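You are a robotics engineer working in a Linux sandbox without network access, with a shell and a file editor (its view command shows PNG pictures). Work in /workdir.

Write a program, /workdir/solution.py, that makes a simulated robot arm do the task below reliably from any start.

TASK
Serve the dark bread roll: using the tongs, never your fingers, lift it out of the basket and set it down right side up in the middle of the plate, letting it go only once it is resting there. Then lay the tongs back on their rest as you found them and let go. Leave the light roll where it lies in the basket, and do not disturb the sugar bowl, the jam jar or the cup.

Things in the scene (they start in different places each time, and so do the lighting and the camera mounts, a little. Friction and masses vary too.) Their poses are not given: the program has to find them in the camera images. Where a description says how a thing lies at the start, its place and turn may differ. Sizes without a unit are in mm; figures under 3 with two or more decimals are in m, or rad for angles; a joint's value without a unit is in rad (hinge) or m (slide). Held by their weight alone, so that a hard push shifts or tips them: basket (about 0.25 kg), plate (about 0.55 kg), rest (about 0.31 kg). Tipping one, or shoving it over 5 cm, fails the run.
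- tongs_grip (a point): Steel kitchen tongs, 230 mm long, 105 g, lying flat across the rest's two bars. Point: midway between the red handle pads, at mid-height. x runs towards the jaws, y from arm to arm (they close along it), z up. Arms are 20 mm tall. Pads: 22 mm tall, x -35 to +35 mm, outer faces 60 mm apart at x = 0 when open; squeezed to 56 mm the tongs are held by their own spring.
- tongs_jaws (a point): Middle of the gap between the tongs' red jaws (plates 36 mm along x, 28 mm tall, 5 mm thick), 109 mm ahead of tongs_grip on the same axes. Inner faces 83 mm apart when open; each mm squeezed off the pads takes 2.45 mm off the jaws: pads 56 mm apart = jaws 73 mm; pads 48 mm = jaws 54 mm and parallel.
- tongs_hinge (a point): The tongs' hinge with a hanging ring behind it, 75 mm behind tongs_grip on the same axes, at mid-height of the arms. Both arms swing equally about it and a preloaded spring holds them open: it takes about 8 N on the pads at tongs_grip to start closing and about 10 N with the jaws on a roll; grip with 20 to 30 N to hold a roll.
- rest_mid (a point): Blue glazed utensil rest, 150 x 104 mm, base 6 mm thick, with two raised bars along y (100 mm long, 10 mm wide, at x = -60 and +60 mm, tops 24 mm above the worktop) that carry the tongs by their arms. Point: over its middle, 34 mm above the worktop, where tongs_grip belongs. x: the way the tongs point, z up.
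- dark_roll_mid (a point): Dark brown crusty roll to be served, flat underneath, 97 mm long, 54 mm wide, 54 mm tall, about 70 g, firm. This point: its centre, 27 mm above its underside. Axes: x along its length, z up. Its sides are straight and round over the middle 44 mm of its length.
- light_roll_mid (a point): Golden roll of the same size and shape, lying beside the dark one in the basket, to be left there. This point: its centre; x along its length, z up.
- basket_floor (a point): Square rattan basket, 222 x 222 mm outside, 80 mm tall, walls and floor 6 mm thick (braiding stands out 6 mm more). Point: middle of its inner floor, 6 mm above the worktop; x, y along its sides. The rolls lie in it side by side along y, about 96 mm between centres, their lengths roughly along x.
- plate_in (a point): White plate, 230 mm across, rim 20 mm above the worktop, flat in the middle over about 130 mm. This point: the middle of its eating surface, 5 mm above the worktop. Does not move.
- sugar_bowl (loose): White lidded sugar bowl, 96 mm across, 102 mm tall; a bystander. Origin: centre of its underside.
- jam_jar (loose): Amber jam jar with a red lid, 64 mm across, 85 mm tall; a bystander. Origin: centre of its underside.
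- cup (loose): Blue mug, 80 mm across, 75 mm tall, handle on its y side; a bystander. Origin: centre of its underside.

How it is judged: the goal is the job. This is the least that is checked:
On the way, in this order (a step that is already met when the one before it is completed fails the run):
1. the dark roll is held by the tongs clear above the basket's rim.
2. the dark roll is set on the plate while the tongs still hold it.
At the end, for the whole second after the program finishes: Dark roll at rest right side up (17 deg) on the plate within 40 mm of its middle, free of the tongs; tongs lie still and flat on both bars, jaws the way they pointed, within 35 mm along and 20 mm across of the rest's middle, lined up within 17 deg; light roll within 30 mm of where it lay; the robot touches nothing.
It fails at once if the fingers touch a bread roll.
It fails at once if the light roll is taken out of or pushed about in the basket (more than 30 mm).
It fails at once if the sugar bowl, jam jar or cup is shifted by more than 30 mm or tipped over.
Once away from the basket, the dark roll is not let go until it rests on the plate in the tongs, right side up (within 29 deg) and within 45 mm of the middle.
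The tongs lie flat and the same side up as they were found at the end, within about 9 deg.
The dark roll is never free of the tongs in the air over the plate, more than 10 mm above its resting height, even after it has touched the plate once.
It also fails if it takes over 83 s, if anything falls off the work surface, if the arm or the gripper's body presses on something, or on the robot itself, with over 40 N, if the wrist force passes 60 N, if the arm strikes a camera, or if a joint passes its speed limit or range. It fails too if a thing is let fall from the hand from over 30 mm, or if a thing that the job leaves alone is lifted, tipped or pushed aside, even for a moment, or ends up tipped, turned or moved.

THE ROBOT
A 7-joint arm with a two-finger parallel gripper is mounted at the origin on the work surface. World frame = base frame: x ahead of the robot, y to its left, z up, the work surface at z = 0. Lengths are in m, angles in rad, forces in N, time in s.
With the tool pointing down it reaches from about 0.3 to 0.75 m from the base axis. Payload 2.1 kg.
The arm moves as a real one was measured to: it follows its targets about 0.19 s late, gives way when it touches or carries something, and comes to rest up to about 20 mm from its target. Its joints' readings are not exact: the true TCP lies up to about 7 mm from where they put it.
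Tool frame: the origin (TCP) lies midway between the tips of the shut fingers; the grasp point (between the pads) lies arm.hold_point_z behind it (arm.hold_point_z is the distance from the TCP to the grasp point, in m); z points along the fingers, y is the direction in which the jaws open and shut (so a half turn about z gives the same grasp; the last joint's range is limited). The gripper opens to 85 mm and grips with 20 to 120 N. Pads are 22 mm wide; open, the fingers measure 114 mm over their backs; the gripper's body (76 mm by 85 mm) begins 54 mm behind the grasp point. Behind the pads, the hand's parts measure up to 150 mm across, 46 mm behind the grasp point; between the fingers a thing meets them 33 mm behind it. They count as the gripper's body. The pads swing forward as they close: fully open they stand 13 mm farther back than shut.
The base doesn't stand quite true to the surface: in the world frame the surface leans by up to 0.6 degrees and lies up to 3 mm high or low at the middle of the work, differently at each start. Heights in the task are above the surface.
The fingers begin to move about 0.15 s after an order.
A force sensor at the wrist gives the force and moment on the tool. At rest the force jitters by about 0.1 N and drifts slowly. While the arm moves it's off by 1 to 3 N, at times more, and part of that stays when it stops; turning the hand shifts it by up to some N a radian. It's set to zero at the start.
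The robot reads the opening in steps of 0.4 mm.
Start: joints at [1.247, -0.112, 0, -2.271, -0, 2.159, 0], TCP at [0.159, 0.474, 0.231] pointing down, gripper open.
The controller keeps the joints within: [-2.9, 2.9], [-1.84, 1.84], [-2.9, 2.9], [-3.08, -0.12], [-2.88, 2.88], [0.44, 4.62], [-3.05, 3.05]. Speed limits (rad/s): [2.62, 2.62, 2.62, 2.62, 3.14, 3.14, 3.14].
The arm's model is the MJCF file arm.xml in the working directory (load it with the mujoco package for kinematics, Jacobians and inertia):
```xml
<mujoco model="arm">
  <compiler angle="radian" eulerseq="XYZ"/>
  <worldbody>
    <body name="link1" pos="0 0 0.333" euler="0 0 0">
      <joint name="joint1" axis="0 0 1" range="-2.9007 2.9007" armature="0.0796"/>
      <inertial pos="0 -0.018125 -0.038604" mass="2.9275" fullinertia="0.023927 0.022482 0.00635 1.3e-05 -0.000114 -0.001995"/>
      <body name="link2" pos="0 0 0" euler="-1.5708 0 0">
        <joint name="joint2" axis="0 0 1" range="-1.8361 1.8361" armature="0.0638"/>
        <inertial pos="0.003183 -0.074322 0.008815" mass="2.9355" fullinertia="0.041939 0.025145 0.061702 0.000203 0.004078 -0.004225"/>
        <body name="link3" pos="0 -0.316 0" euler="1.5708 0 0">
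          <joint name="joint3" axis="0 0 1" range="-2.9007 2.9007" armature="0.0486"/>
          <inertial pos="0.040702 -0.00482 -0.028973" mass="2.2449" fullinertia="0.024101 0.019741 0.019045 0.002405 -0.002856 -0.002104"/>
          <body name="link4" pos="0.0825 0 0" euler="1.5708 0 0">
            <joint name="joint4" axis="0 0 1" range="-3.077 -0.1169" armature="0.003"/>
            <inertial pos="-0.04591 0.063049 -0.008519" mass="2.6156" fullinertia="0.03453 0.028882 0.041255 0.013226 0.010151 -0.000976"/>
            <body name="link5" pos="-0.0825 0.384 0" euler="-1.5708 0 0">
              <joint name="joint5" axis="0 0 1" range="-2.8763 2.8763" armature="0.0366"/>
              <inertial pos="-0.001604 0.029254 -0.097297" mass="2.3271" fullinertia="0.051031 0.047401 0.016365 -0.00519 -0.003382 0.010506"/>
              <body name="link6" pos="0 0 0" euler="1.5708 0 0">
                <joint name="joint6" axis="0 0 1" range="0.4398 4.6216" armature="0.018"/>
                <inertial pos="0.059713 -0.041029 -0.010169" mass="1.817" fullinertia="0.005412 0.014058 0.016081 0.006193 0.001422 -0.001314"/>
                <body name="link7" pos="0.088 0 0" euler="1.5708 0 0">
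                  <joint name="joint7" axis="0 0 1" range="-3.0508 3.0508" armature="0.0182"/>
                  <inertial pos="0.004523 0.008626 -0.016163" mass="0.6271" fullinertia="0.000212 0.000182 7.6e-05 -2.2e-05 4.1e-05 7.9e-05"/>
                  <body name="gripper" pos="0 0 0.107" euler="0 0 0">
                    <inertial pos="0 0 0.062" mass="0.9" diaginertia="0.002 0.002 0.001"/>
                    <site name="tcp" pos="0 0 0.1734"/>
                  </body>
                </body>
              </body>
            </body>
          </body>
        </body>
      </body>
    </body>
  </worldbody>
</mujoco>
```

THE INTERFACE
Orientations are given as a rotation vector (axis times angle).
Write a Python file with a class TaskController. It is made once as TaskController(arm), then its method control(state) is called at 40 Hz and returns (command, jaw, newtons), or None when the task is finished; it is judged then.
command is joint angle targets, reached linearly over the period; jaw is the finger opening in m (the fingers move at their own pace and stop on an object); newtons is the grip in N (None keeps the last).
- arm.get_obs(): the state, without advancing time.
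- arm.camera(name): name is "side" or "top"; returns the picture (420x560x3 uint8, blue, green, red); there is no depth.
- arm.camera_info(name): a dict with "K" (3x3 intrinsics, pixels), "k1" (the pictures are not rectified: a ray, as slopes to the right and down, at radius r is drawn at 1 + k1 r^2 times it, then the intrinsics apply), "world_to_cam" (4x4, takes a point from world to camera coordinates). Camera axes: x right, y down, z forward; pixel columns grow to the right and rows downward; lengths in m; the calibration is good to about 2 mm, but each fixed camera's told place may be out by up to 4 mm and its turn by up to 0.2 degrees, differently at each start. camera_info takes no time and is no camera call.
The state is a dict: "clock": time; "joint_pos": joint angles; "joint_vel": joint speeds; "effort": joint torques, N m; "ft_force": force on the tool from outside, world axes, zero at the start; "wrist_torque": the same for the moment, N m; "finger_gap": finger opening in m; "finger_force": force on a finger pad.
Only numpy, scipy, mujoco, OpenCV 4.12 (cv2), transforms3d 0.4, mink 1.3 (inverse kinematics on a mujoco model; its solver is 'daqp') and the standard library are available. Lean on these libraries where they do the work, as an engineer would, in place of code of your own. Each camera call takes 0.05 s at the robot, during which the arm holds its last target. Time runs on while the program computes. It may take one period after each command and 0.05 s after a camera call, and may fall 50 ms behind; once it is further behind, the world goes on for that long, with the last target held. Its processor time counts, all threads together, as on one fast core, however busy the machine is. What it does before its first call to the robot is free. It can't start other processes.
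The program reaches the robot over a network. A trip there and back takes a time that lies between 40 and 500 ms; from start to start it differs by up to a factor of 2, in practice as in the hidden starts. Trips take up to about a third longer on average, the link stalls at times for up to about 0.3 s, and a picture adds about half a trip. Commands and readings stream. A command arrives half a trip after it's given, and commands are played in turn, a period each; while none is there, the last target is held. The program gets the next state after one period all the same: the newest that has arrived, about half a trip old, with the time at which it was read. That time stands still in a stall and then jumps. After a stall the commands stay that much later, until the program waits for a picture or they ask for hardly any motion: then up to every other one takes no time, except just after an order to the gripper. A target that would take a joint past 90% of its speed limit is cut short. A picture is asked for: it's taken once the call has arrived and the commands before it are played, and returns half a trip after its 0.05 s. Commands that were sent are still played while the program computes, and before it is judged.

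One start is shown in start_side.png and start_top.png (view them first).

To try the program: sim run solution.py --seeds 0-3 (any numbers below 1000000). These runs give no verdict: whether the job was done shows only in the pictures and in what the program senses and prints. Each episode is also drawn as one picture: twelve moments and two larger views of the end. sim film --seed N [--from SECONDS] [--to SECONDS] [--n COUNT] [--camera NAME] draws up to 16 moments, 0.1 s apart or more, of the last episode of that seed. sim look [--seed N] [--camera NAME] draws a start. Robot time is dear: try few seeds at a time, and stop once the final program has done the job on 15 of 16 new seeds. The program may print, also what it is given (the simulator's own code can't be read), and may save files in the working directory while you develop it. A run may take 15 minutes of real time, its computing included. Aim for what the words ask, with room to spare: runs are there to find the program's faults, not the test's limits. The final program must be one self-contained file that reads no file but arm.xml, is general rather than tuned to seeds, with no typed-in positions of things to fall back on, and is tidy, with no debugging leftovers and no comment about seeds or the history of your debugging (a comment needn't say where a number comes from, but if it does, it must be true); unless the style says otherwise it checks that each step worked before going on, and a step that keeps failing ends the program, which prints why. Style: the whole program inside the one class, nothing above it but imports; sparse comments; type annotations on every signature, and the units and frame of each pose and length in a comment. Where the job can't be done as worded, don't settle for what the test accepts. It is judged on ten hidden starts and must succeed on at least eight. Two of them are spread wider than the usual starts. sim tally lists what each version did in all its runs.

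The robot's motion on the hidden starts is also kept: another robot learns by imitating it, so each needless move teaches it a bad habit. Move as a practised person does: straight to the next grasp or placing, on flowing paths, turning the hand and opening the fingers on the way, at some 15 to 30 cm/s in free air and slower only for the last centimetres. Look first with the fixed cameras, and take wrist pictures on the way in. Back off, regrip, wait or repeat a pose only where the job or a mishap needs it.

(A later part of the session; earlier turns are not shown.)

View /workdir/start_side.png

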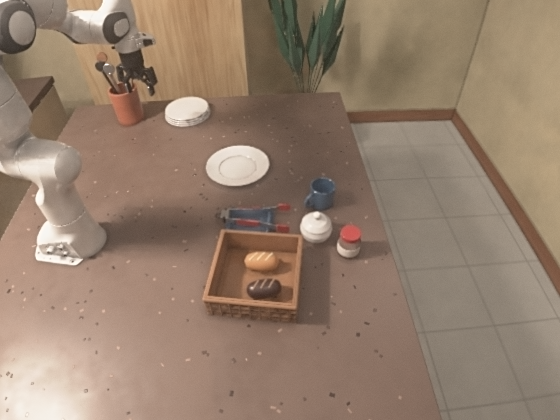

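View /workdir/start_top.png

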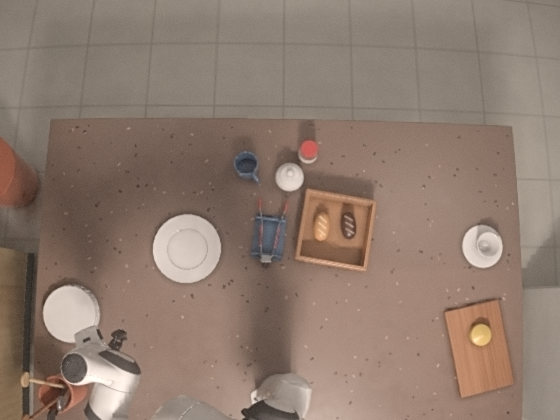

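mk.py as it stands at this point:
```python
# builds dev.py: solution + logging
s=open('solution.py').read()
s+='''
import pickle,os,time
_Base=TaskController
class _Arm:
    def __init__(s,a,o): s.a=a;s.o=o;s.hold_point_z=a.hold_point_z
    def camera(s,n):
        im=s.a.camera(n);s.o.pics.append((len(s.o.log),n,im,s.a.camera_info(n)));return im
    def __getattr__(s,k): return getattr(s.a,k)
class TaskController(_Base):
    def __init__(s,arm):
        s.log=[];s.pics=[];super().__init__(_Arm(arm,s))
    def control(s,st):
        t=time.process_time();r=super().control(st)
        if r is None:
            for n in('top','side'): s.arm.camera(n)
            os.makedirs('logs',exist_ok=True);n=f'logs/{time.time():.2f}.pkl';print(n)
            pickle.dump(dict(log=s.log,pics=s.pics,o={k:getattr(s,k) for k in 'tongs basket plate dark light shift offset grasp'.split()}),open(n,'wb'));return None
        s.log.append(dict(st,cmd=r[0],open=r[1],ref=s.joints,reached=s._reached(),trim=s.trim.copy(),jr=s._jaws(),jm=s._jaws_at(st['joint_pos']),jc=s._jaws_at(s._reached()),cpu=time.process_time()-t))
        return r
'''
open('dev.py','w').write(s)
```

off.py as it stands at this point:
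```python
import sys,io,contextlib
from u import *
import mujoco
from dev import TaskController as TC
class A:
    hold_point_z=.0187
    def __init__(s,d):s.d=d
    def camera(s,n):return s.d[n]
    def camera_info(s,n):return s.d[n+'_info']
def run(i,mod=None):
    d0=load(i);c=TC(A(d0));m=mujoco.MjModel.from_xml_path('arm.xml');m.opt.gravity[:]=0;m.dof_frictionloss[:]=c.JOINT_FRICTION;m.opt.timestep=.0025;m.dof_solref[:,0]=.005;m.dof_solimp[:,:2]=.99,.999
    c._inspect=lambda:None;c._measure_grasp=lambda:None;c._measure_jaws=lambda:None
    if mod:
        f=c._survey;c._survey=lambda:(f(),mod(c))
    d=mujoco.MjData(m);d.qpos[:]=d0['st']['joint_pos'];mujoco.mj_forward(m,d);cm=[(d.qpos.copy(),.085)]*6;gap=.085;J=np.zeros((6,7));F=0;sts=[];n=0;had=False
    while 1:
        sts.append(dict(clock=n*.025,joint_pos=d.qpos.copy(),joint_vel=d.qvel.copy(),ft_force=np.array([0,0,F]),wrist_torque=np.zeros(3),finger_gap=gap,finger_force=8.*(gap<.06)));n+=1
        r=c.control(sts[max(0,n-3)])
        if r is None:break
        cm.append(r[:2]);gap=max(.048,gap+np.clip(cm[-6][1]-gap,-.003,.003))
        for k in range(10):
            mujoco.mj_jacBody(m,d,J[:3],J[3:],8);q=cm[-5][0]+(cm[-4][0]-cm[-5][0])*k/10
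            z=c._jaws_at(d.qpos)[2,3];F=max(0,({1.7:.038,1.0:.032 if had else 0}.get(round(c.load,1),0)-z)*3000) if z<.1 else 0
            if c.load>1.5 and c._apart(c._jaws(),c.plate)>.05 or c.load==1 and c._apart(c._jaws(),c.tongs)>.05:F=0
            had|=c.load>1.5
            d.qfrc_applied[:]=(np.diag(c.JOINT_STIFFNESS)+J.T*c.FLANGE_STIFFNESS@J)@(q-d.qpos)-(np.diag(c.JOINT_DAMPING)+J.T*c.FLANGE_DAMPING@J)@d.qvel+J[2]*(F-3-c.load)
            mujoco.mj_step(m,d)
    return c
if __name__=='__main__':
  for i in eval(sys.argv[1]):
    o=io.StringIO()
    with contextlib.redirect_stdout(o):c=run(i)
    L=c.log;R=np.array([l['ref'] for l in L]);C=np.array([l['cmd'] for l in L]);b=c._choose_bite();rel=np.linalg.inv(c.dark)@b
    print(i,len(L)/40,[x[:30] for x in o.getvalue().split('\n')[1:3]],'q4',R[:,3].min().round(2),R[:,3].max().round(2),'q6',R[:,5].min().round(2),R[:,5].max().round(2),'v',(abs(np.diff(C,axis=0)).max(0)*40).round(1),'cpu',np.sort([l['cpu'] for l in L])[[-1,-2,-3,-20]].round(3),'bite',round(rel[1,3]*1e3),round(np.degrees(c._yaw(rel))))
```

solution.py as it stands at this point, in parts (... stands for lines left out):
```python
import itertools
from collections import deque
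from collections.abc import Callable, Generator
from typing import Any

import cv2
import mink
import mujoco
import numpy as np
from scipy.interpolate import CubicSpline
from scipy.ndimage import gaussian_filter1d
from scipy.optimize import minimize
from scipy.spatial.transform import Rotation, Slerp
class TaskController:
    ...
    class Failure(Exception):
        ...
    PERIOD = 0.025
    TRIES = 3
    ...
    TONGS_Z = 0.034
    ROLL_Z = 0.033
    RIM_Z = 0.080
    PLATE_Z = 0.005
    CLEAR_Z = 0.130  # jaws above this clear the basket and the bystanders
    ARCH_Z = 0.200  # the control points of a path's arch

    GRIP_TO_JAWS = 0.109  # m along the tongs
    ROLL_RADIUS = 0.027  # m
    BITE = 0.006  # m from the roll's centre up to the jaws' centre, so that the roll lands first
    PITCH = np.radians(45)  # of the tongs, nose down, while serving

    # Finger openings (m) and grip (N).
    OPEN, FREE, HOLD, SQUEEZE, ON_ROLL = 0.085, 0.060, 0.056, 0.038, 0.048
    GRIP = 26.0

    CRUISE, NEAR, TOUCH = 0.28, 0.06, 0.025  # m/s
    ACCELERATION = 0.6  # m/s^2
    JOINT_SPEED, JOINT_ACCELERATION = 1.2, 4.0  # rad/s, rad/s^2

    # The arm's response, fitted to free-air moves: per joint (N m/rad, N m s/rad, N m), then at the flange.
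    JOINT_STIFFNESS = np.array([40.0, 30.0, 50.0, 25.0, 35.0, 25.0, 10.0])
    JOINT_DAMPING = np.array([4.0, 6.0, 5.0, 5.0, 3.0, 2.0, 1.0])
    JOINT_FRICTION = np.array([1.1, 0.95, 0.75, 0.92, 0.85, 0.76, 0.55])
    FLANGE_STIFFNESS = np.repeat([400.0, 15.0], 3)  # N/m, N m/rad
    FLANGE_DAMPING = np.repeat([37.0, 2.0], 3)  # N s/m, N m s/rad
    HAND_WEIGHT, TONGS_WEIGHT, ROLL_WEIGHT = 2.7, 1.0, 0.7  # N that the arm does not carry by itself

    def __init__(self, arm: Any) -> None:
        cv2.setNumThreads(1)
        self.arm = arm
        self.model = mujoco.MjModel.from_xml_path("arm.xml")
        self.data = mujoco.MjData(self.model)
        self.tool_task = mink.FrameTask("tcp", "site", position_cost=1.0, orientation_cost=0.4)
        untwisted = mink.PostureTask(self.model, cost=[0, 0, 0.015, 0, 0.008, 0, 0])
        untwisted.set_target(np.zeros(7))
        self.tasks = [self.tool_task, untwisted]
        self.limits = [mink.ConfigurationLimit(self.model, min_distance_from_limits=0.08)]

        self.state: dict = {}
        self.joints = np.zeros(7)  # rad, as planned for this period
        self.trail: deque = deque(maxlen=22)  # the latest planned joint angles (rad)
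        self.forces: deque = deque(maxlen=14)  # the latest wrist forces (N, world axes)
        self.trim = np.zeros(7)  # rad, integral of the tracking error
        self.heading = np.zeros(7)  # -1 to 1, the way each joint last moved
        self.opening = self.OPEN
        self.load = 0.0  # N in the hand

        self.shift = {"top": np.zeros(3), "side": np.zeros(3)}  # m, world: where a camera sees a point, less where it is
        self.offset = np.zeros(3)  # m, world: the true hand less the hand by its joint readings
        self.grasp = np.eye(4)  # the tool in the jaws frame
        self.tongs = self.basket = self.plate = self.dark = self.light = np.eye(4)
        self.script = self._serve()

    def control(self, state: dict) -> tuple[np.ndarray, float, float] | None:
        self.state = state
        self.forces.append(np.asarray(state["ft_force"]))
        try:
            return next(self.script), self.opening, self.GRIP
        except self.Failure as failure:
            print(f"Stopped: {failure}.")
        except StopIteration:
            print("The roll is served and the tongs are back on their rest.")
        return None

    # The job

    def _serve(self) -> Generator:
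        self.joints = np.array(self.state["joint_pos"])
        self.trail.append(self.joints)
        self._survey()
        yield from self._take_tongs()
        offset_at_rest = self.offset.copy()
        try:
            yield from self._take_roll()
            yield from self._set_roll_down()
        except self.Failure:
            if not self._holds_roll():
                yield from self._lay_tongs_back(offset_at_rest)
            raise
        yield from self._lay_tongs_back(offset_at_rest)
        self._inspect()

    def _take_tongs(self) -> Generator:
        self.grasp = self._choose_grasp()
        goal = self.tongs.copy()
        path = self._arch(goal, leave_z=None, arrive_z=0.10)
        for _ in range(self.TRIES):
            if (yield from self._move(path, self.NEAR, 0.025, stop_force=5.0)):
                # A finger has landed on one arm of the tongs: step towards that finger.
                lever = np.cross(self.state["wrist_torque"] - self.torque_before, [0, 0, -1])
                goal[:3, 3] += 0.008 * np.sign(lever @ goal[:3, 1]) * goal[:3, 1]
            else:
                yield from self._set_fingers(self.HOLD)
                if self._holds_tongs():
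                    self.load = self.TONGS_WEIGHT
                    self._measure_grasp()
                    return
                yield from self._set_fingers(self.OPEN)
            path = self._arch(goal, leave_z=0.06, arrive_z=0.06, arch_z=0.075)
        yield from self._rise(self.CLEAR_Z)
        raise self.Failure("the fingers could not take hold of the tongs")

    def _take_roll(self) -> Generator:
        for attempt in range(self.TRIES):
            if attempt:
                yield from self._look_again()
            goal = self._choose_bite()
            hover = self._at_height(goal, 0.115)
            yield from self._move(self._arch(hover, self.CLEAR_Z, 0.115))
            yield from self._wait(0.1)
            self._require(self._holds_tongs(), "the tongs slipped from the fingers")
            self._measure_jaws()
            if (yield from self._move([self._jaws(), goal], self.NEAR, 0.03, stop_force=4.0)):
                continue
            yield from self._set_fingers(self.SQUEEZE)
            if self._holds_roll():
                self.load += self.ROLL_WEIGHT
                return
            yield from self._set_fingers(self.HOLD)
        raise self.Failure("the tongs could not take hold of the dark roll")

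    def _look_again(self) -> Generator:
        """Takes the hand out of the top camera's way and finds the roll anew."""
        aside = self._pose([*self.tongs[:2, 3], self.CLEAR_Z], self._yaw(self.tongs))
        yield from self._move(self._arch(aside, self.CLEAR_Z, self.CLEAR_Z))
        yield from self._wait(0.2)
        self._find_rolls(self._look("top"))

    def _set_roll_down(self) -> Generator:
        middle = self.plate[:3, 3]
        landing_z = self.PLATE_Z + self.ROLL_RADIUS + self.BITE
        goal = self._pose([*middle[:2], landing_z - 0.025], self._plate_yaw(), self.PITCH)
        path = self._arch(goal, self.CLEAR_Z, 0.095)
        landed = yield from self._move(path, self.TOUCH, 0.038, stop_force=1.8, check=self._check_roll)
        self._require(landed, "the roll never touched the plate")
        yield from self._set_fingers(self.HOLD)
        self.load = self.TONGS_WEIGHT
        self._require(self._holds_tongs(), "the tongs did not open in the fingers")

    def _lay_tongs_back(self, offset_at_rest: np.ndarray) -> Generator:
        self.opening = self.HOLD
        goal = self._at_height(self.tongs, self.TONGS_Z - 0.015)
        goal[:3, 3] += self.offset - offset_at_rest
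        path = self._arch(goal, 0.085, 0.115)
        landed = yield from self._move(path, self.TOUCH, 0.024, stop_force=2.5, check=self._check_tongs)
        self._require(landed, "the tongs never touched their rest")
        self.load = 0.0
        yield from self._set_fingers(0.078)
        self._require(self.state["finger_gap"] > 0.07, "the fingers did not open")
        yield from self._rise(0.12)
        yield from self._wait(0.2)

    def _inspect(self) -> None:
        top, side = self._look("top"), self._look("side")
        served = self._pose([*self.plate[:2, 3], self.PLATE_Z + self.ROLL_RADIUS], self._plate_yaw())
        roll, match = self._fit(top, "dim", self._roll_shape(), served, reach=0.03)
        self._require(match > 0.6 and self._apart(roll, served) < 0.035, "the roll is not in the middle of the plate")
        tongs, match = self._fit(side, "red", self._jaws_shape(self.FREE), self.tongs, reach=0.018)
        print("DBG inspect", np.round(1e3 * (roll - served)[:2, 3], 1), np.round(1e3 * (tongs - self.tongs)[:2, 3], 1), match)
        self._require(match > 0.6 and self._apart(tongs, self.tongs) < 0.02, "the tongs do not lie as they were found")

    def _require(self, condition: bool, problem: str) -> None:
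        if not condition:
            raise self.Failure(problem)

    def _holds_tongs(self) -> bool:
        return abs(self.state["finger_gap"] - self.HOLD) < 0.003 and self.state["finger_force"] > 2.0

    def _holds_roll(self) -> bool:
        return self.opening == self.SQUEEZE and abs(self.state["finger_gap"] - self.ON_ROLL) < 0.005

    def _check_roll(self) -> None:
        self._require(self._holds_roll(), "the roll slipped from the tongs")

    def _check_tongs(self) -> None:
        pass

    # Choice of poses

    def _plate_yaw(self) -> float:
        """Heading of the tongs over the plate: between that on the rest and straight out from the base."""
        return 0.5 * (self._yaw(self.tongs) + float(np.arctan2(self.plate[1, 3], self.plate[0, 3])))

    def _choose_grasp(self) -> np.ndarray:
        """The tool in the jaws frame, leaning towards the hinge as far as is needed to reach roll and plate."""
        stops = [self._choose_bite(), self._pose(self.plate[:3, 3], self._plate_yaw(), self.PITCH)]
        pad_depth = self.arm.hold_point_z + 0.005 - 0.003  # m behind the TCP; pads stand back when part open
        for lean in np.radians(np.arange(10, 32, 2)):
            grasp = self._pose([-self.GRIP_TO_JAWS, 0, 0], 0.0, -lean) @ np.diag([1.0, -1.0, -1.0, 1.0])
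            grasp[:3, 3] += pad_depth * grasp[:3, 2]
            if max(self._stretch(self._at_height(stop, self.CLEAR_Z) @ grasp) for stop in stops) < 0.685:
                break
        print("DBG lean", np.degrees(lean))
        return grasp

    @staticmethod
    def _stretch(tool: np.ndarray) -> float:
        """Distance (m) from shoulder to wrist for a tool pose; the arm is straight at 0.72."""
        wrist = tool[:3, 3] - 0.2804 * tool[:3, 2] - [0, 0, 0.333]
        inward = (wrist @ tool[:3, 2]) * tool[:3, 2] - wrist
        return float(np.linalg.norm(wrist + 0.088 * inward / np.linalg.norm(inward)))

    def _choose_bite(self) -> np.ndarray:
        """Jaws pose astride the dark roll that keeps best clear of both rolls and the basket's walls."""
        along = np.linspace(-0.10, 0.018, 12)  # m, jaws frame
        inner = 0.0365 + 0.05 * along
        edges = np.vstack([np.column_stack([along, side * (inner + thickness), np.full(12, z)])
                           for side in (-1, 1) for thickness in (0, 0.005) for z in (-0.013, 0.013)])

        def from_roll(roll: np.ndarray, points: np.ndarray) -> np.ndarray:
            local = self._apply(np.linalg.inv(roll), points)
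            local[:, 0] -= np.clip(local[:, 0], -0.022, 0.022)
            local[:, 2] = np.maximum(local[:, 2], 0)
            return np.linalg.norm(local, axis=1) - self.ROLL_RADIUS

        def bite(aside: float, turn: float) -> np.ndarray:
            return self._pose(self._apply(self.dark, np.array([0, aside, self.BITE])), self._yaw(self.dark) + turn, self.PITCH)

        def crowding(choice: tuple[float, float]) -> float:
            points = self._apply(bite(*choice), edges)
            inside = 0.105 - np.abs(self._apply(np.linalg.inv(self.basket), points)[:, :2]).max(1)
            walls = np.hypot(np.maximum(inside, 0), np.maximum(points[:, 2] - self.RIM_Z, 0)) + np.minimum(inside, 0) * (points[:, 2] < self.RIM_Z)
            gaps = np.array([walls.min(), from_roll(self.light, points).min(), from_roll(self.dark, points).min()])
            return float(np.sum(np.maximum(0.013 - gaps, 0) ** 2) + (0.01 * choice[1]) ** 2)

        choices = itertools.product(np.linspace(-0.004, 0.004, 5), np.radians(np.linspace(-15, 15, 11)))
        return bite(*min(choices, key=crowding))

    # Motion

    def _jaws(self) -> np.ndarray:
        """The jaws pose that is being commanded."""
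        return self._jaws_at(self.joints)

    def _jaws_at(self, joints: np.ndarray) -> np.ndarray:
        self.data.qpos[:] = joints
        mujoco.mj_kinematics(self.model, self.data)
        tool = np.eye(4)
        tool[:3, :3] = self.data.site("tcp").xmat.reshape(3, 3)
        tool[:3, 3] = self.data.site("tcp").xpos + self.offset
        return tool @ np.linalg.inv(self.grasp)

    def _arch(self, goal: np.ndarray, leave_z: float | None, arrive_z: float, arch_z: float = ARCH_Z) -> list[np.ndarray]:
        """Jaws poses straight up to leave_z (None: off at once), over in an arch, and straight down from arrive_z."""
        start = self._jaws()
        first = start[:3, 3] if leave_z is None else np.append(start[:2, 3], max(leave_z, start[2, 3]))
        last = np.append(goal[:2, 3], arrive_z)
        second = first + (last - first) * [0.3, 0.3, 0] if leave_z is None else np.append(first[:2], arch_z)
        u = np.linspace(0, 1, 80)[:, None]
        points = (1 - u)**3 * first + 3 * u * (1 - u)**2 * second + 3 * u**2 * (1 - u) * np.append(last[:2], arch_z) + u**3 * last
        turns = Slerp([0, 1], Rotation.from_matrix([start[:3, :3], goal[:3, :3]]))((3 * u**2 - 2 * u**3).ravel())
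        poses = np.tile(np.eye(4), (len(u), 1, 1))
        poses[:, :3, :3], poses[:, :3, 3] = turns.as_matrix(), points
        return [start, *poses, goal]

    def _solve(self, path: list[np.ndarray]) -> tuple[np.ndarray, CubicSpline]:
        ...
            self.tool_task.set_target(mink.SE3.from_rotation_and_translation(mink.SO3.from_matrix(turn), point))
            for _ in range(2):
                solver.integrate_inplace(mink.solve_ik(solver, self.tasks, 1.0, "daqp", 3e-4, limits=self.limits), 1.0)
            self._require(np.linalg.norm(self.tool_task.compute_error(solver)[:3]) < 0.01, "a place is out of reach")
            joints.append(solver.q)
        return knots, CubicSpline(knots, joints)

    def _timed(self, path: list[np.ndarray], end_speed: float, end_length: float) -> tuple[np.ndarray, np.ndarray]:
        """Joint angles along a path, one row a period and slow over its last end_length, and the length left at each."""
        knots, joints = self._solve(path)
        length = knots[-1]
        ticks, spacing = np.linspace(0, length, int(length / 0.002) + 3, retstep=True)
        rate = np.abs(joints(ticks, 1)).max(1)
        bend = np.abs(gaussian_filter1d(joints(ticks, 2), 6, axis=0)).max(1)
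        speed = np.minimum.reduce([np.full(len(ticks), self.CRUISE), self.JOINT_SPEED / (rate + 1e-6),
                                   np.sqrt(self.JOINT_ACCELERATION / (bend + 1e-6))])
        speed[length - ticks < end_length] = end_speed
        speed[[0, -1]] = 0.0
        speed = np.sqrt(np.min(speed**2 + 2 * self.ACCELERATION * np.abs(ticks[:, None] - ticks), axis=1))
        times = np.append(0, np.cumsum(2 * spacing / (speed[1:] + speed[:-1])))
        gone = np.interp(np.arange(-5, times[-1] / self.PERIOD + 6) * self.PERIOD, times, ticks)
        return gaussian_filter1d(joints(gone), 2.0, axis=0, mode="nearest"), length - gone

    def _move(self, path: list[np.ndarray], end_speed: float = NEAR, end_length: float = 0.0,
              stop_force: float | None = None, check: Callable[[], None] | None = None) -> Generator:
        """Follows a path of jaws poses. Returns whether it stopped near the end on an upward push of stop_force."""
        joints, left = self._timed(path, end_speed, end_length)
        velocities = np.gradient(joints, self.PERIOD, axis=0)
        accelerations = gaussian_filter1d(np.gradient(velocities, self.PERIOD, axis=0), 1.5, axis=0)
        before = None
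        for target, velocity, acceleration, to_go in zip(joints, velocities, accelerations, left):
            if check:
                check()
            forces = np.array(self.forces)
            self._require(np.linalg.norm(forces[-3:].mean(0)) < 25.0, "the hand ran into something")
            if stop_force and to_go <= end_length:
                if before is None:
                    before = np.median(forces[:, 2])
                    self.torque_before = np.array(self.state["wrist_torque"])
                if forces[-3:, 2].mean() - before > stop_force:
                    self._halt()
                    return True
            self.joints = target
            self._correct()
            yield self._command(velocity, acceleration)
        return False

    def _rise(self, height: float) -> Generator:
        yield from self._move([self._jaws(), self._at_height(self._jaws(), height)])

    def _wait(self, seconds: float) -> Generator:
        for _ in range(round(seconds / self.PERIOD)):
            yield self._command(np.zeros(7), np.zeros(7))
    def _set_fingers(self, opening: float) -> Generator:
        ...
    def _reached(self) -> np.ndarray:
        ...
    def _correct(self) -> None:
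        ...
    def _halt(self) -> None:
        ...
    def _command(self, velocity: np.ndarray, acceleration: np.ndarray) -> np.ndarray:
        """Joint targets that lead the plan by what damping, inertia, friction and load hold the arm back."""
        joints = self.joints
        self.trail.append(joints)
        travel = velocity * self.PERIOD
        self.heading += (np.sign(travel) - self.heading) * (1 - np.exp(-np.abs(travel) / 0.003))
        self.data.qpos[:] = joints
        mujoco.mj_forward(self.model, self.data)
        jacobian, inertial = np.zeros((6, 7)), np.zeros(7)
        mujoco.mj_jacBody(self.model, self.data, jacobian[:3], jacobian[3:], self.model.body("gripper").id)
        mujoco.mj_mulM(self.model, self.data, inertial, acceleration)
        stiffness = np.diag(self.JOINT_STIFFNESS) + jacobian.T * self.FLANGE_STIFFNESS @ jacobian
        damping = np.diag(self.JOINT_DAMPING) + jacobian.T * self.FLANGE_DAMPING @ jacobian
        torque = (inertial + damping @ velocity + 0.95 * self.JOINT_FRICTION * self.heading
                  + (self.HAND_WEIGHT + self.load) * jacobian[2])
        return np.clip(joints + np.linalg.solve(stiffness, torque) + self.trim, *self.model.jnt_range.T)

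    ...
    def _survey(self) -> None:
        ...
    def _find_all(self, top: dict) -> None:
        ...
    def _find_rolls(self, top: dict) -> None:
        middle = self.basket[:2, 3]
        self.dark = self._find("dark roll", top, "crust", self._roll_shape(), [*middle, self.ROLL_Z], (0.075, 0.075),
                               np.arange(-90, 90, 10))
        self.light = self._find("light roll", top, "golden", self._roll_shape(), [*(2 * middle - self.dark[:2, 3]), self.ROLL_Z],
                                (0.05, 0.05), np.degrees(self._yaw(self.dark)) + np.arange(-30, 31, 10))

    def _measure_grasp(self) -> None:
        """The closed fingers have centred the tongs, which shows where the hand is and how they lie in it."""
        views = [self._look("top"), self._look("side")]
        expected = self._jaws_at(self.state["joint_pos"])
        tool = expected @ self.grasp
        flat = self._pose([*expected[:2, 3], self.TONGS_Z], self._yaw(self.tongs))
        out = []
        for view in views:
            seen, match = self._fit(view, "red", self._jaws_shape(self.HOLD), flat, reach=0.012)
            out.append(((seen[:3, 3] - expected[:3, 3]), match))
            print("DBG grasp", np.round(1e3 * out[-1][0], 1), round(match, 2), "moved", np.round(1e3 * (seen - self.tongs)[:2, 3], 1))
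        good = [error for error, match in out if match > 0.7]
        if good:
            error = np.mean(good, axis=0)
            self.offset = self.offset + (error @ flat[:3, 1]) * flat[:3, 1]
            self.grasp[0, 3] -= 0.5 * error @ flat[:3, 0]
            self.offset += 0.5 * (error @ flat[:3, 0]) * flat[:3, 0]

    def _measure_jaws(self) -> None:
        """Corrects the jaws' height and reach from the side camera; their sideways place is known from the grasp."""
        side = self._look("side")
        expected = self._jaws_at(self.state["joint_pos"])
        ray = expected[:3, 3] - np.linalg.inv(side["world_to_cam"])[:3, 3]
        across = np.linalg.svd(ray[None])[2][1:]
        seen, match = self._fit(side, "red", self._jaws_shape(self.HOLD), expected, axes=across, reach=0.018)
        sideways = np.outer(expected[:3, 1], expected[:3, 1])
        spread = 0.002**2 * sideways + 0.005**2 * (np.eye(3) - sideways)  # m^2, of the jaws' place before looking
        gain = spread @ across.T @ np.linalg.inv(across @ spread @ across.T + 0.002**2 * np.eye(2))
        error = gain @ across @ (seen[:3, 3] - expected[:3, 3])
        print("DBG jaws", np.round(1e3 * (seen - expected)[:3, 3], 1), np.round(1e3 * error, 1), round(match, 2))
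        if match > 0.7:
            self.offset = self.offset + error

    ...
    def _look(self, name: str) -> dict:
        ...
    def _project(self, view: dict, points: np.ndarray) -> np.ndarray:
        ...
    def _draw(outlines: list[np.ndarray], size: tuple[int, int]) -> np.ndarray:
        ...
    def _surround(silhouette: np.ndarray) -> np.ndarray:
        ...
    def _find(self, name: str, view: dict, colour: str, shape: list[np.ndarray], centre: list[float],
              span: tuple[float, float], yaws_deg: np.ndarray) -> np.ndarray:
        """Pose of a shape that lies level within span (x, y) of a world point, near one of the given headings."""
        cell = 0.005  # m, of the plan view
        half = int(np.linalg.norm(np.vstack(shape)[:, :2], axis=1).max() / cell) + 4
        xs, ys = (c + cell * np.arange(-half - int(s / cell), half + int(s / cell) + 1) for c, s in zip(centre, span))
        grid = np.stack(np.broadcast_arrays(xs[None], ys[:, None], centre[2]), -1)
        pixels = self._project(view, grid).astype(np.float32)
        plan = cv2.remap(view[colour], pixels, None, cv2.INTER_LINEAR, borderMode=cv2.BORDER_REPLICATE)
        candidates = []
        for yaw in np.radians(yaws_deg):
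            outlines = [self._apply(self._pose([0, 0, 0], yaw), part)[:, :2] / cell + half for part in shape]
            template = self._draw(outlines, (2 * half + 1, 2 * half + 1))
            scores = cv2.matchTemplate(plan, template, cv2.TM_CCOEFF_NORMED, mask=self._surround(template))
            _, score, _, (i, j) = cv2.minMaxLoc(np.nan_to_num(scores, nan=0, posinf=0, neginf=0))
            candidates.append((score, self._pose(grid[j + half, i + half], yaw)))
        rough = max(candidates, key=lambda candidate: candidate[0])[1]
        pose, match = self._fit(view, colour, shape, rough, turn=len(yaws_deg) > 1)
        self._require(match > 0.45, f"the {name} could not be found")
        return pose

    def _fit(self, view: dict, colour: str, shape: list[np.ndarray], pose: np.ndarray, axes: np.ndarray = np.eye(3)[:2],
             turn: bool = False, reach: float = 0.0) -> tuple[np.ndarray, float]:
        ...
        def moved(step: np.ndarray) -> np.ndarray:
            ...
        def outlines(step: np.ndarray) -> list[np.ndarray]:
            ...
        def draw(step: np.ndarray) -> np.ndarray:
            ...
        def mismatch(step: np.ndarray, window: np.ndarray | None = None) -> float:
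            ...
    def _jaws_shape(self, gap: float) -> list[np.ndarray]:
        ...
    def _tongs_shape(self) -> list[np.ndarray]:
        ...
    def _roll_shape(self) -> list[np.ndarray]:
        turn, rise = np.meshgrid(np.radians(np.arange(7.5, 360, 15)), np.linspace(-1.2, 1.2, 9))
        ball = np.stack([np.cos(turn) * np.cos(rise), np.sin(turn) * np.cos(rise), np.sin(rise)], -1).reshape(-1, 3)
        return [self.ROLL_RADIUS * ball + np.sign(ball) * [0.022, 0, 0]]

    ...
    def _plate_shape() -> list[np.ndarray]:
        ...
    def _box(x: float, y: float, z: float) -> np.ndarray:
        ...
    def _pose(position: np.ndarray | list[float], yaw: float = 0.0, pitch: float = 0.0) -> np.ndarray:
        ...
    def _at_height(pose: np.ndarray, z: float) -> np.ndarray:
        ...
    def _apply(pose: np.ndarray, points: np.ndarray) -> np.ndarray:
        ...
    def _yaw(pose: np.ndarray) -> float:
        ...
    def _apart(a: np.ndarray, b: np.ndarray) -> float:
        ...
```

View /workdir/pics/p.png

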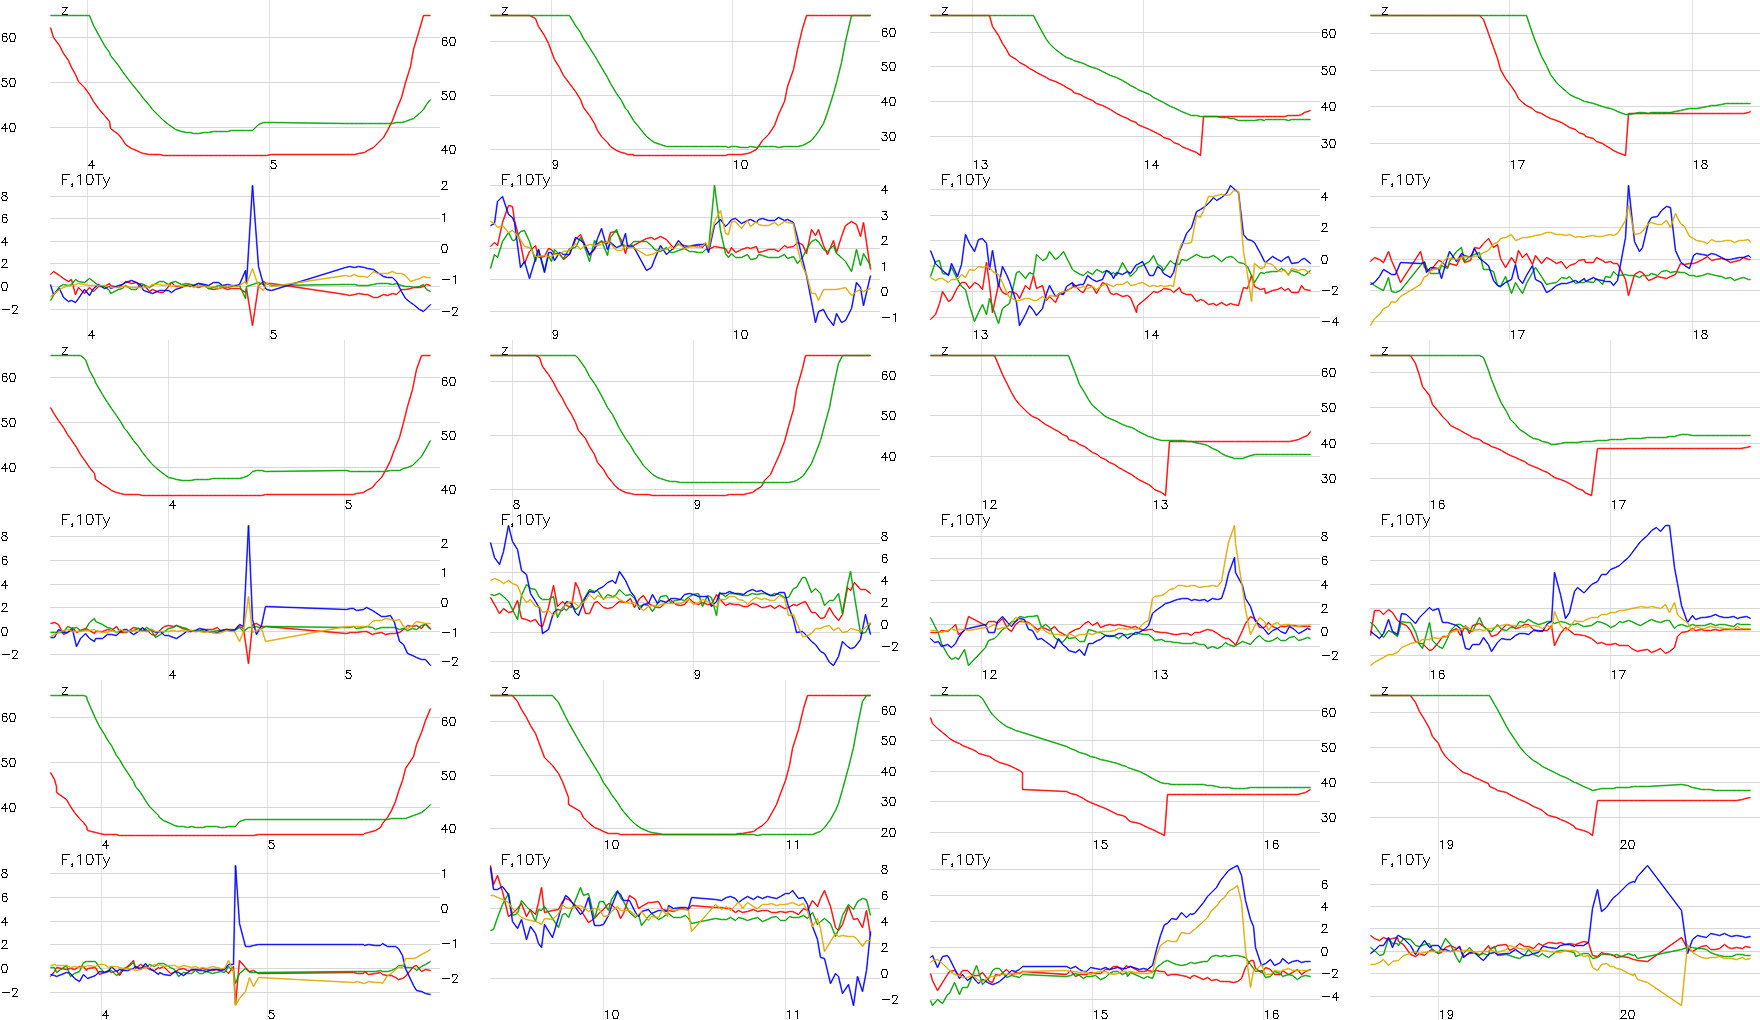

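```bash
cd /workdir; python - <<'E'
s=open('solution.py').read()
def cut(a,b,new):
    global s
    i=s.index(a);j=s.index(b,i);s=s[:i]+new+s[j:]
def rep(a,b):
    global s
    assert a in s,a
    s=s.replace(a,b)
cut('    def _serve(','    def _require(','''    def _serve(self) -> Generator:
        self.joints = np.array(self.state["joint_pos"])
        self.trail.append(self.joints)
        self._survey()
        for tries_left in reversed(range(self.TRIES)):
            yield from self._take_tongs()
            try:
                yield from self._take_roll()
                yield from self._set_roll_down()
                break
            except self.Failure as failure:
                if self._holds_roll():
                    raise
                # A miss can turn the tongs in the fingers; their rest lays them flat again.
                print(f"Taking the tongs back: {failure}.")
                yield from self._lay_tongs_back()
                self._require(tries_left > 0, f"{failure}, on the last of {self.TRIES} tries")
                self._find_rolls(self._look("top"))
        yield from self._lay_tongs_back()
        self._inspect()

    def _take_tongs(self) -> Generator:
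        self.bite = self._choose_bite()
        self.grasp = self._choose_grasp()
        goal = self.tongs.copy()
        path = self._arch(goal, None, 0.10)
        for _ in range(self.TRIES):
            push = yield from self._lower(path, self.NEAR, 0.042, 5.0)
            if push is None:
                yield from self._set_fingers(self.HOLD)
                if self._holds_tongs():
                    self.load = self.TONGS_WEIGHT
                    self._measure_grasp()
                    return
                yield from self._set_fingers(self.OPEN)
            else:
                # A finger has landed on the tongs: step towards the side that it is on.
                about_fingers = push[3:] - np.cross(self.SENSOR_TO_PADS * (goal @ self.grasp)[:3, 2], push[:3])
                print("DBG push", np.round(push, 2), np.round(about_fingers, 2))
                goal[:3, 3] += 0.012 * np.sign(about_fingers @ goal[:3, 0]) * goal[:3, 1]
            path = self._arch(goal, 0.085, 0.085)
        yield from self._rise(self.CLEAR_Z)
        raise self.Failure("the fingers could not take hold of the tongs")

    def _take_roll(self) -> Generator:
        hover_z = 0.11
        yield from self._move(self._arch(self._at_height(self.bite, hover_z), self.CLEAR_Z, hover_z))
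        self._require(self._holds_tongs(), "the tongs slipped from the fingers")
        self._measure_jaws()
        push = yield from self._lower(self._arch(self.bite, None, 0.075), self.NEAR, 0.035, 3.5)
        self._require(push is None, "the tongs were stopped on their way into the basket")
        yield from self._set_fingers(self.SQUEEZE)
        self._require(self._holds_roll(), "the tongs missed the roll")
        self.load += self.ROLL_WEIGHT

    def _set_roll_down(self) -> Generator:
        early, late = 0.014, 0.020  # m, how far above and below the expected height the landing is felt for
        landing = self._landing()
        path = self._arch(self._at_height(landing, landing[2, 3] - late), self.CLEAR_Z, 0.095)
        push = yield from self._lower(path, self.TOUCH, early + late, 1.7)
        self._require(push is not None, "the roll never touched the plate")
        yield from self._set_fingers(self.HOLD)
        self._require(self._holds_tongs(), "the tongs did not open")

    def _lay_tongs_back(self) -> Generator:
        if self.opening != self.HOLD:
            yield from self._set_fingers(self.HOLD)
        self._require(self._holds_tongs(), "the tongs are no longer in the fingers")
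        self.load, self.offset = self.TONGS_WEIGHT, self.offset_at_rest
        early, late = 0.010, 0.014
        over_plate = self._apart(self._jaws(), self.plate) < 0.04
        path = self._arch(self._at_height(self.tongs, self.TONGS_Z - late), 0.085 if over_plate else self.CLEAR_Z, 0.115)
        push = yield from self._lower(path, self.TOUCH, early + late, 2.8)
        self._require(push is not None, "the tongs never touched their rest")
        self.load = 0.0
        yield from self._set_fingers(self.LET_GO)
        self._require(self.state["finger_gap"] > self.FREE + 0.01, "the fingers did not open")
        yield from self._rise(0.105)

    def _inspect(self) -> None:
        top, side = self._look("top"), self._look("side")
        served = self._pose([*self.plate[:2, 3], self.PLATE_Z + self.ROLL_RADIUS], self._yaw(self.tongs))
        roll, match = self._fit(top, "dim", self._roll_shape(), served, reach=0.03)
        self._require(match > 0.6 and self._apart(roll, served) < 0.035, "the roll is not seen in the middle of the plate")
        tongs, match = self._fit(side, "red", self._jaws_shape(self.FREE), self.tongs, reach=0.018)
        print("DBG inspect", np.round(1e3 * (roll - served)[:2, 3], 1), np.round(1e3 * (tongs - self.tongs)[:2, 3], 1), match)
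        self._require(match > 0.6 and self._apart(tongs, self.tongs) < 0.02, "the tongs are not seen lying as they were found")

''')
cut('    def _check_roll(','    def _choose_grasp(','''    # Choice of poses

    def _landing(self) -> np.ndarray:
        """Jaws pose that has the roll on the middle of the plate, with the tongs pitched as they took it."""
        pose = self._pose([0, 0, 0], self._yaw(self.tongs) - self._yaw(self.bite)) @ self.bite
        pose[:3, 3] = [*self.plate[:2, 3], self.PLATE_Z + self.ROLL_RADIUS + self.BITE]
        return pose

''')
rep("        stops = [self._choose_bite(), self._pose(self.plate[:3, 3], self._plate_yaw(), self.PITCH)]\n","        stops = [self.bite, self._landing()]\n")
cut('    def _choose_bite(','    # Motion','''    def _choose_bite(self) -> np.ndarray:
        """Jaws pose astride the dark roll, no steeper than it takes to keep clear of both rolls and the basket."""
        along = np.linspace(-0.12, 0.018, 16)  # m; the outline is of the half-open tongs, in the jaws frame
        outline = np.array([(x, side * (0.0365 + 0.1 * x + thickness), z) for x in along
                            for side in (-1, 1) for thickness in (0, 0.005) for z in (-0.013, 0.013)])
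        fingertips = self._box(0.022, 0.086, 0.04) - [self.GRIP_TO_JAWS, 0, 0]
        outline = np.vstack([outline, fingertips])
        heading = self._yaw(self.dark) + np.pi * (self.dark[:2, 0] @ self.dark[:2, 3] < 0)

        def bite(aside: float, turn: float, pitch: float) -> np.ndarray:
            return self._pose(self._apply(self.dark, np.array([0, aside, self.BITE])), heading + turn, pitch)

        def from_roll(roll: np.ndarray, points: np.ndarray) -> float:
            local = (points - roll[:3, 3]) @ roll[:3, :3]
            local[:, 0] -= np.clip(local[:, 0], -self.ROLL_STRAIGHT, self.ROLL_STRAIGHT)
            local[:, 2] = np.maximum(local[:, 2], 0)
            return np.linalg.norm(local, axis=1).min() - self.ROLL_RADIUS

        def from_basket(points: np.ndarray) -> float:
            inside = 0.103 - np.abs((points - self.basket[:3, 3]) @ self.basket[:3, :2]).max(1)
            return np.maximum(inside, points[:, 2] - self.RIM_Z).min()

        def crowding(choice: tuple[float, float, float]) -> float:
            points = self._apply(bite(*choice), outline)
            gaps = np.array([from_basket(points), from_roll(self.light, points), from_roll(self.dark, points)])
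            print("DBG gaps", np.round(1e3 * gaps), np.round(np.array(choice) * [1e3, 57.3, 57.3])) if len(choice) == 3 and type(choice) is list else None
            return float(np.sum(np.maximum(0.013 - gaps, 0) ** 2) + (0.01 * choice[1]) ** 2 + 1e-5 * choice[2])

        choices = itertools.product(np.linspace(-0.004, 0.004, 5), np.radians(np.arange(-15, 16, 3)), np.radians([43, 46, 49, 52]))
        best = min(choices, key=crowding)
        crowding(list(best))  # DBG
        return bite(*best)

''')
rep("leave_z: float | None, arrive_z: float, arch_z: float = ARCH_Z)","leave_z: float | None, arrive_z: float)")
rep("        second = first + (last - first) * [0.3, 0.3, 0] if leave_z is None else np.append(first[:2], arch_z)\n",
"""        arch_z = min(self.ARCH_Z, arrive_z + 0.8 * self._apart(start, goal))
        second = first + (last - first) * [0.3, 0.3, 0] if leave_z is None else np.append(first[:2], max(arch_z, first[2]))
""")
cut('    def _timed(','    def _rise(',s[s.index('    def _timed('):s.index('    def _move(')].replace("tuple[np.ndarray, np.ndarray]","np.ndarray").replace(", and the length left at each","").replace('mode="nearest"), length - gone','mode="nearest")')+'''    def _move(self, path: list[np.ndarray], end_speed: float = 0.0, end_length: float = 0.0) -> Generator:
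        """Follows a path of jaws poses, watching that the hand meets nothing hard and that a held roll stays held."""
        joints = self._timed(path, end_speed, end_length)
        velocities = np.gradient(joints, self.PERIOD, axis=0)
        accelerations = gaussian_filter1d(np.gradient(velocities, self.PERIOD, axis=0), 1.5, axis=0)
        carrying = self._holds_roll()
        for target, velocity, acceleration in zip(joints, velocities, accelerations):
            self._require(np.linalg.norm(np.median(list(self.wrenches)[-3:], axis=0)[:3]) < 25.0, "the hand ran into something")
            self._require(self._holds_roll() or not carrying, "the roll slipped from the tongs")
            self.joints = target
            self._correct()
            yield self._command(velocity, acceleration)

    def _lower(self, path: list[np.ndarray], end_speed: float, end_length: float, stop_force: float) -> Generator:
        """Follows a path that ends straight down, and stops if pushed up by stop_force over its slow last end_length.

        Returns that push as force and moment (N, N m, world axes), or None if the end was reached.
        """
        slow_readings, clock = 0, self.state["clock"]
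        move = self._move(path, end_speed, end_length)
        for ended, commands in ((False, move), (True, self._wait(0.8))):
            for command in commands:
                yield command
                jaws = self._jaws_at(self.state["joint_pos"])
                to_go = jaws[2, 3] - path[-1][2, 3]
                fresh, clock = self.state["clock"] > clock, self.state["clock"]
                if fresh and to_go < end_length and self._apart(jaws, path[-1]) < 0.02:
                    slow_readings += 1
                    wrenches = np.array(self.wrenches)
                    settled = slow_readings >= 9  # the sensor reads false while the arm moves fast
                    push = np.median(wrenches[-3:], axis=0) - np.median(wrenches[-max(slow_readings, 9):-3], axis=0)
                    if push[2] > stop_force + (0.0 if settled else 1.5):
                        self._halt()
                        return push
                if ended and to_go < 0.005:
                    return None
        return None

''')
rep("self.forces: deque = deque(maxlen=14)  # the latest wrist forces (N, world axes)","self.wrenches: deque = deque(maxlen=40)  # the latest wrist forces and moments (N, N m, world axes)")
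rep('''        self.state = state
        self.forces.append(np.asarray(state["ft_force"]))
''','''        if not self.state or state["clock"] > self.state["clock"]:
            self.wrenches.append(np.concatenate([state["ft_force"], state["wrist_torque"]]))
        self.state = state
''')
rep("maxlen=22","maxlen=32")
rep("        self.grasp = np.eye(4)","        self.offset_at_rest = np.zeros(3)\n        self.bite = np.eye(4)  # the jaws astride the dark roll\n        self.grasp = np.eye(4)")
rep("    PITCH = np.radians(48)  # of the tongs, nose down, while serving\n".replace("48","45"),"    SENSOR_TO_PADS = 0.26  # m along the tool\n")
rep("    ROLL_RADIUS = 0.027  # m\n","    ROLL_RADIUS, ROLL_STRAIGHT = 0.027, 0.022  # m; the roll is straight this far each way from its centre\n")
rep("[0.022, 0, 0]]","[self.ROLL_STRAIGHT, 0, 0]]")
rep("OPEN, FREE, HOLD, SQUEEZE, ON_ROLL = 0.085, 0.060, 0.056, 0.038, 0.048","OPEN, LET_GO, FREE, HOLD, ON_ROLL, SQUEEZE = 0.085, 0.080, 0.060, 0.056, 0.048, 0.038")
rep("np.array([1.1, 0.95, 0.75, 0.92, 0.85, 0.76, 0.55])\n","np.array([0.73, 1.2, 0.68, 0.9, 0.79, 0.71, 0.54])\n    JOINT_BIAS = np.array([-0.64, -0.1, 0.17, -0.31, -0.05, -0.4, 0.0])\n")
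rep("= 2.7, 1.0, 0.7","= 3.25, 1.0, 0.7")
rep("0.95 * self.JOINT_FRICTION * self.heading\n","self.JOINT_FRICTION * self.heading + self.JOINT_BIAS\n")
rep("(inertial + damping","(inertial + self.data.qfrc_bias + damping")
rep("""        self.data.qpos[:] = joints
        mujoco.mj_forward(""","""        self.data.qpos[:], self.data.qvel[:] = joints, velocity
        mujoco.mj_forward(""")
rep("        self.data = mujoco","        self.model.opt.gravity[:] = 0  # the arm carries its own weight\n        self.data = mujoco")
cut('    def _measure_grasp(','    def _measure_jaws(','''    def _measure_grasp(self) -> None:
        """The closed fingers have centred the tongs, which shows where the hand is and how they lie in it."""
        for camera in ("side", "top"):
            view = self._look(camera)
            expected = self._jaws_at(self.arm.get_obs()["joint_pos"])
            flat = self._pose([*expected[:2, 3], self.TONGS_Z], self._yaw(self.tongs))
            seen, match = self._fit(view, "red", self._jaws_shape(self.HOLD), flat, reach=0.012)
            print("DBG grasp", np.round(1e3 * (seen - expected)[:3, 3], 1), round(match, 2), "moved", np.round(1e3 * (seen - self.tongs)[:2, 3], 1))
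            if match > 0.75:
                break
        else:
            seen = flat
        # Sideways the error is the hand's; lengthwise it may as well be the grasp's.
        error = (seen[:3, 3] - expected[:3, 3]) @ flat[:3, :3]
        correction = flat[:3, :3] @ (error * [0.5, 1.0, 0.0])
        tool = expected @ self.grasp
        tool[:3, 3] += correction
        self.grasp = np.linalg.inv(seen) @ tool
        self.offset = self.offset_at_rest = self.offset + correction

''')
rep('''        expected = self._jaws_at(self.state["joint_pos"])
        ray''','''        expected = self._jaws_at(self.arm.get_obs()["joint_pos"])
        ray''')
rep("import Callable, Generator","import Generator")
rep('match > 0.45, f"the {name}','match > least, f"the {name}')
rep("yaws_deg: np.ndarray) ->","yaws_deg: np.ndarray, least: float = 0.45) ->")
rep("np.arange(-90, 90, 10))\n        self.light","np.arange(-90, 90, 10), least=0.68)\n        self.light")
open('solution.py','w').write(s)
s=open('off.py').read()
s=s.replace("-3-c.load)","-3.25-c.load)-c.JOINT_BIAS").replace("[x[:30] for x in o.getvalue().split('\\n')[1:3]]","[x[:46] for x in o.getvalue().split('\\n')[1:4]]").replace(",'bite',round(rel[1,3]*1e3),round(np.degrees(c._yaw(rel)))","").replace("b=c._choose_bite();rel=np.linalg.inv(c.dark)@b","")
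open('off.py','w').write(s)
E
python mk.py; mv logs logs0; OMP_NUM_THREADS=1 python off.py 'range(24)'; rm -r logs
```

```text
0 17.85 ['DBG gaps [ 8. 25.  7.] [-2. -6. 43.]', 'DBG lean 10.0', 'The roll is served and the tongs are back on t'] q4 -2.67 -1.46 q6 1.46 2.85 v [0.7 1.  0.1 1.4 0.4 1.4 1.4] cpu [0.402 0.017 0.013 0.001]
1 18.6 ['DBG gaps [11. 17.  8.] [ 2.  3. 52.]', 'DBG lean 10.0', 'The roll is served and the tongs are back on t'] q4 -2.74 -1.27 q6 1.33 3.02 v [0.7 1.3 0.3 2.  0.5 1.2 1.4] cpu [0.393 0.021 0.019 0.001]
2 16.85 ['DBG gaps [ 7. 25.  7.] [ 2.  3. 43.]', 'DBG lean 10.0', 'The roll is served and the tongs are back on t'] q4 -2.65 -1.2 q6 1.37 2.91 v [0.7 1.3 0.1 1.7 0.4 1.3 1.2] cpu [0.406 0.014 0.011 0.   ]
3 16.975 ['DBG gaps [13. 20.  9.] [ 0.  0. 52.]', 'DBG lean 10.0', 'The roll is served and the tongs are back on t'] q4 -2.74 -1.25 q6 1.27 3.01 v [0.7 1.3 0.3 1.7 0.5 1.3 1.3] cpu [0.407 0.015 0.012 0.   ]
4 18.35 ['DBG gaps [17. 16.  9.] [ 0.  0. 52.]', 'DBG lean 22.0', 'The roll is served and the tongs are back on t'] q4 -2.76 -1.18 q6 1.43 3.23 v [0.9 1.3 0.9 1.8 1.5 1.3 1.9] cpu [0.423 0.017 0.013 0.001]
5 17.6 ['DBG gaps [11. 19.  8.] [-2. -3. 52.]', 'DBG lean 10.0', 'The roll is served and the tongs are back on t'] q4 -2.63 -1.24 q6 1.27 2.89 v [0.7 1.3 0.2 1.7 0.4 1.4 1.1] cpu [0.406 0.015 0.013 0.   ]
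6 21.8 ['DBG gaps [ 5. 13.  6.] [ 4.  3. 52.]', 'DBG lean 29.999999999999996', 'The roll is served and the tongs are back on t'] q4 -2.86 -1.15 q6 1.47 3.19 v [1.  1.3 0.8 2.  1.3 1.2 1.3] cpu [0.421 0.022 0.018 0.001]
7 16.975 ['DBG gaps [11.  9.  8.] [ 2.  3. 52.]', 'DBG lean 10.0', 'The roll is served and the tongs are back on t'] q4 -2.64 -1.29 q6 1.31 2.95 v [0.7 1.3 0.3 1.6 0.5 1.3 1.3] cpu [0.498 0.016 0.016 0.001]
8 18.2 ['DBG gaps [14. 21.  9.] [ 0.  0. 52.]', 'DBG lean 20.0', 'The roll is served and the tongs are back on t'] q4 -2.85 -1.14 q6 1.35 3.29 v [1.6 1.2 1.3 1.7 2.9 1.3 2.2] cpu [0.414 0.016 0.011 0.001]
9 19.1 ['DBG gaps [11. 23.  8.] [ 2.  3. 52.]', 'DBG lean 26.0', 'The roll is served and the tongs are back on t'] q4 -2.78 -1.11 q6 1.39 3.43 v [1.3 1.4 1.2 2.1 1.9 1.5 2.1] cpu [0.415 0.017 0.012 0.001]
10 18.1 ['DBG gaps [10. 23.  8.] [ 2.  3. 52.]', 'DBG lean 24.000000000000004', 'The roll is served and the tongs are back on t'] q4 -2.83 -1.2 q6 1.44 3.32 v [1.  1.2 0.9 1.7 1.6 1.3 2. ] cpu [0.463 0.017 0.015 0.001]
11 17.95 ['DBG gaps [10. 26.  9.] [ 0.  0. 52.]', 'DBG lean 10.0', 'The roll is served and the tongs are back on t'] q4 -2.71 -1.6 q6 1.35 2.97 v [0.7 1.1 0.3 1.6 0.5 1.3 1.2] cpu [0.433 0.018 0.015 0.001]
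12 17.2 ['DBG gaps [14. 25.  9.] [ 0.  0. 52.]', 'DBG lean 10.0', 'The roll is served and the tongs are back on t'] q4 -2.66 -1.14 q6 1.25 2.94 v [0.7 1.3 0.2 1.7 0.4 1.3 1.2] cpu [0.411 0.018 0.016 0.001]
13 17.65 ['DBG gaps [ 7. 21.  8.] [ 0.  3. 52.]', 'DBG lean 24.000000000000004', 'The roll is served and the tongs are back on t'] q4 -2.63 -1.2 q6 1.48 3.24 v [0.9 1.2 0.9 1.7 1.6 1.3 2. ] cpu [0.411 0.017 0.011 0.001]
14 16.925 ['DBG gaps [ 6. 26.  5.] [-4. -3. 43.]', 'DBG lean 10.0', 'The roll is served and the tongs are back on t'] q4 -2.51 -1.69 q6 1.54 2.88 v [0.6 0.9 0.2 1.1 0.5 1.3 1.4] cpu [0.483 0.015 0.012 0.001]
15 17.6 ['DBG gaps [ 9. 25.  8.] [ 0. -3. 52.]', 'DBG lean 28.0', 'The roll is served and the tongs are back on t'] q4 -2.78 -1.18 q6 1.49 3.45 v [0.9 1.3 0.7 1.8 1.2 1.4 1.3] cpu [0.465 0.02  0.019 0.001]
16 17.45 ['DBG gaps [18. 15.  9.] [ 0.  0. 52.]', 'DBG lean 10.0', 'The roll is served and the tongs are back on t'] q4 -2.72 -1.31 q6 1.26 3.05 v [0.7 1.2 0.2 1.8 0.5 1.3 1.2] cpu [0.452 0.019 0.017 0.001]
17 17.15 ['DBG gaps [18. 17.  9.] [ 0.  0. 52.]', 'DBG lean 10.0', 'The roll is served and the tongs are back on t'] q4 -2.68 -1.78 q6 1.36 2.92 v [0.7 1.  0.1 1.1 0.4 1.5 1.1] cpu [0.453 0.015 0.014 0.   ]
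18 16.975 ['DBG gaps [19. 20.  9.] [ 0.  0. 52.]', 'DBG lean 10.0', 'The roll is served and the tongs are back on t'] q4 -2.7 -1.47 q6 1.29 2.96 v [0.7 1.1 0.2 1.6 0.5 1.3 1.2] cpu [0.397 0.016 0.015 0.001]
19 17.625 ['DBG gaps [11. 15.  9.] [ 0.  0. 52.]', 'DBG lean 10.0', 'The roll is served and the tongs are back on t'] q4 -2.68 -1.49 q6 1.28 2.94 v [0.7 1.2 0.2 1.6 0.5 1.3 0.9] cpu [0.494 0.021 0.013 0.001]
20 19.375 ['DBG gaps [10. 27.  9.] [ 0.  0. 52.]', 'DBG lean 24.000000000000004', 'The roll is served and the tongs are back on t'] q4 -2.85 -1.15 q6 1.37 3.46 v [1.1 1.2 1.2 1.8 2.  1.3 2.4] cpu [0.415 0.016 0.015 0.001]
21 18.575 ['DBG gaps [ 7. 26.  7.] [-2. -6. 43.]', 'DBG lean 10.0', 'The roll is served and the tongs are back on t'] q4 -2.55 -1.3 q6 1.45 2.85 v [0.7 1.2 0.2 1.7 0.4 1.2 1.2] cpu [0.487 0.02  0.02  0.001]
22 17.575 ['DBG gaps [8. 8. 8.] [ 2.  3. 52.]', 'DBG lean 14.0', 'The roll is served and the tongs are back on t'] q4 -2.62 -1.16 q6 1.24 3.04 v [0.7 1.2 0.3 1.7 0.5 1.3 1.6] cpu [0.471 0.02  0.014 0.001]
23 16.925 ['DBG gaps [ 9. 16.  9.] [ 0.  0. 52.]', 'DBG lean 10.0', 'The roll is served and the tongs are back on t'] q4 -2.69 -1.1 q6 1.14 2.98 v [0.7 1.2 0.2 1.6 0.6 1.3 1.4] cpu [0.454 0.016 0.013 0.001]
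```

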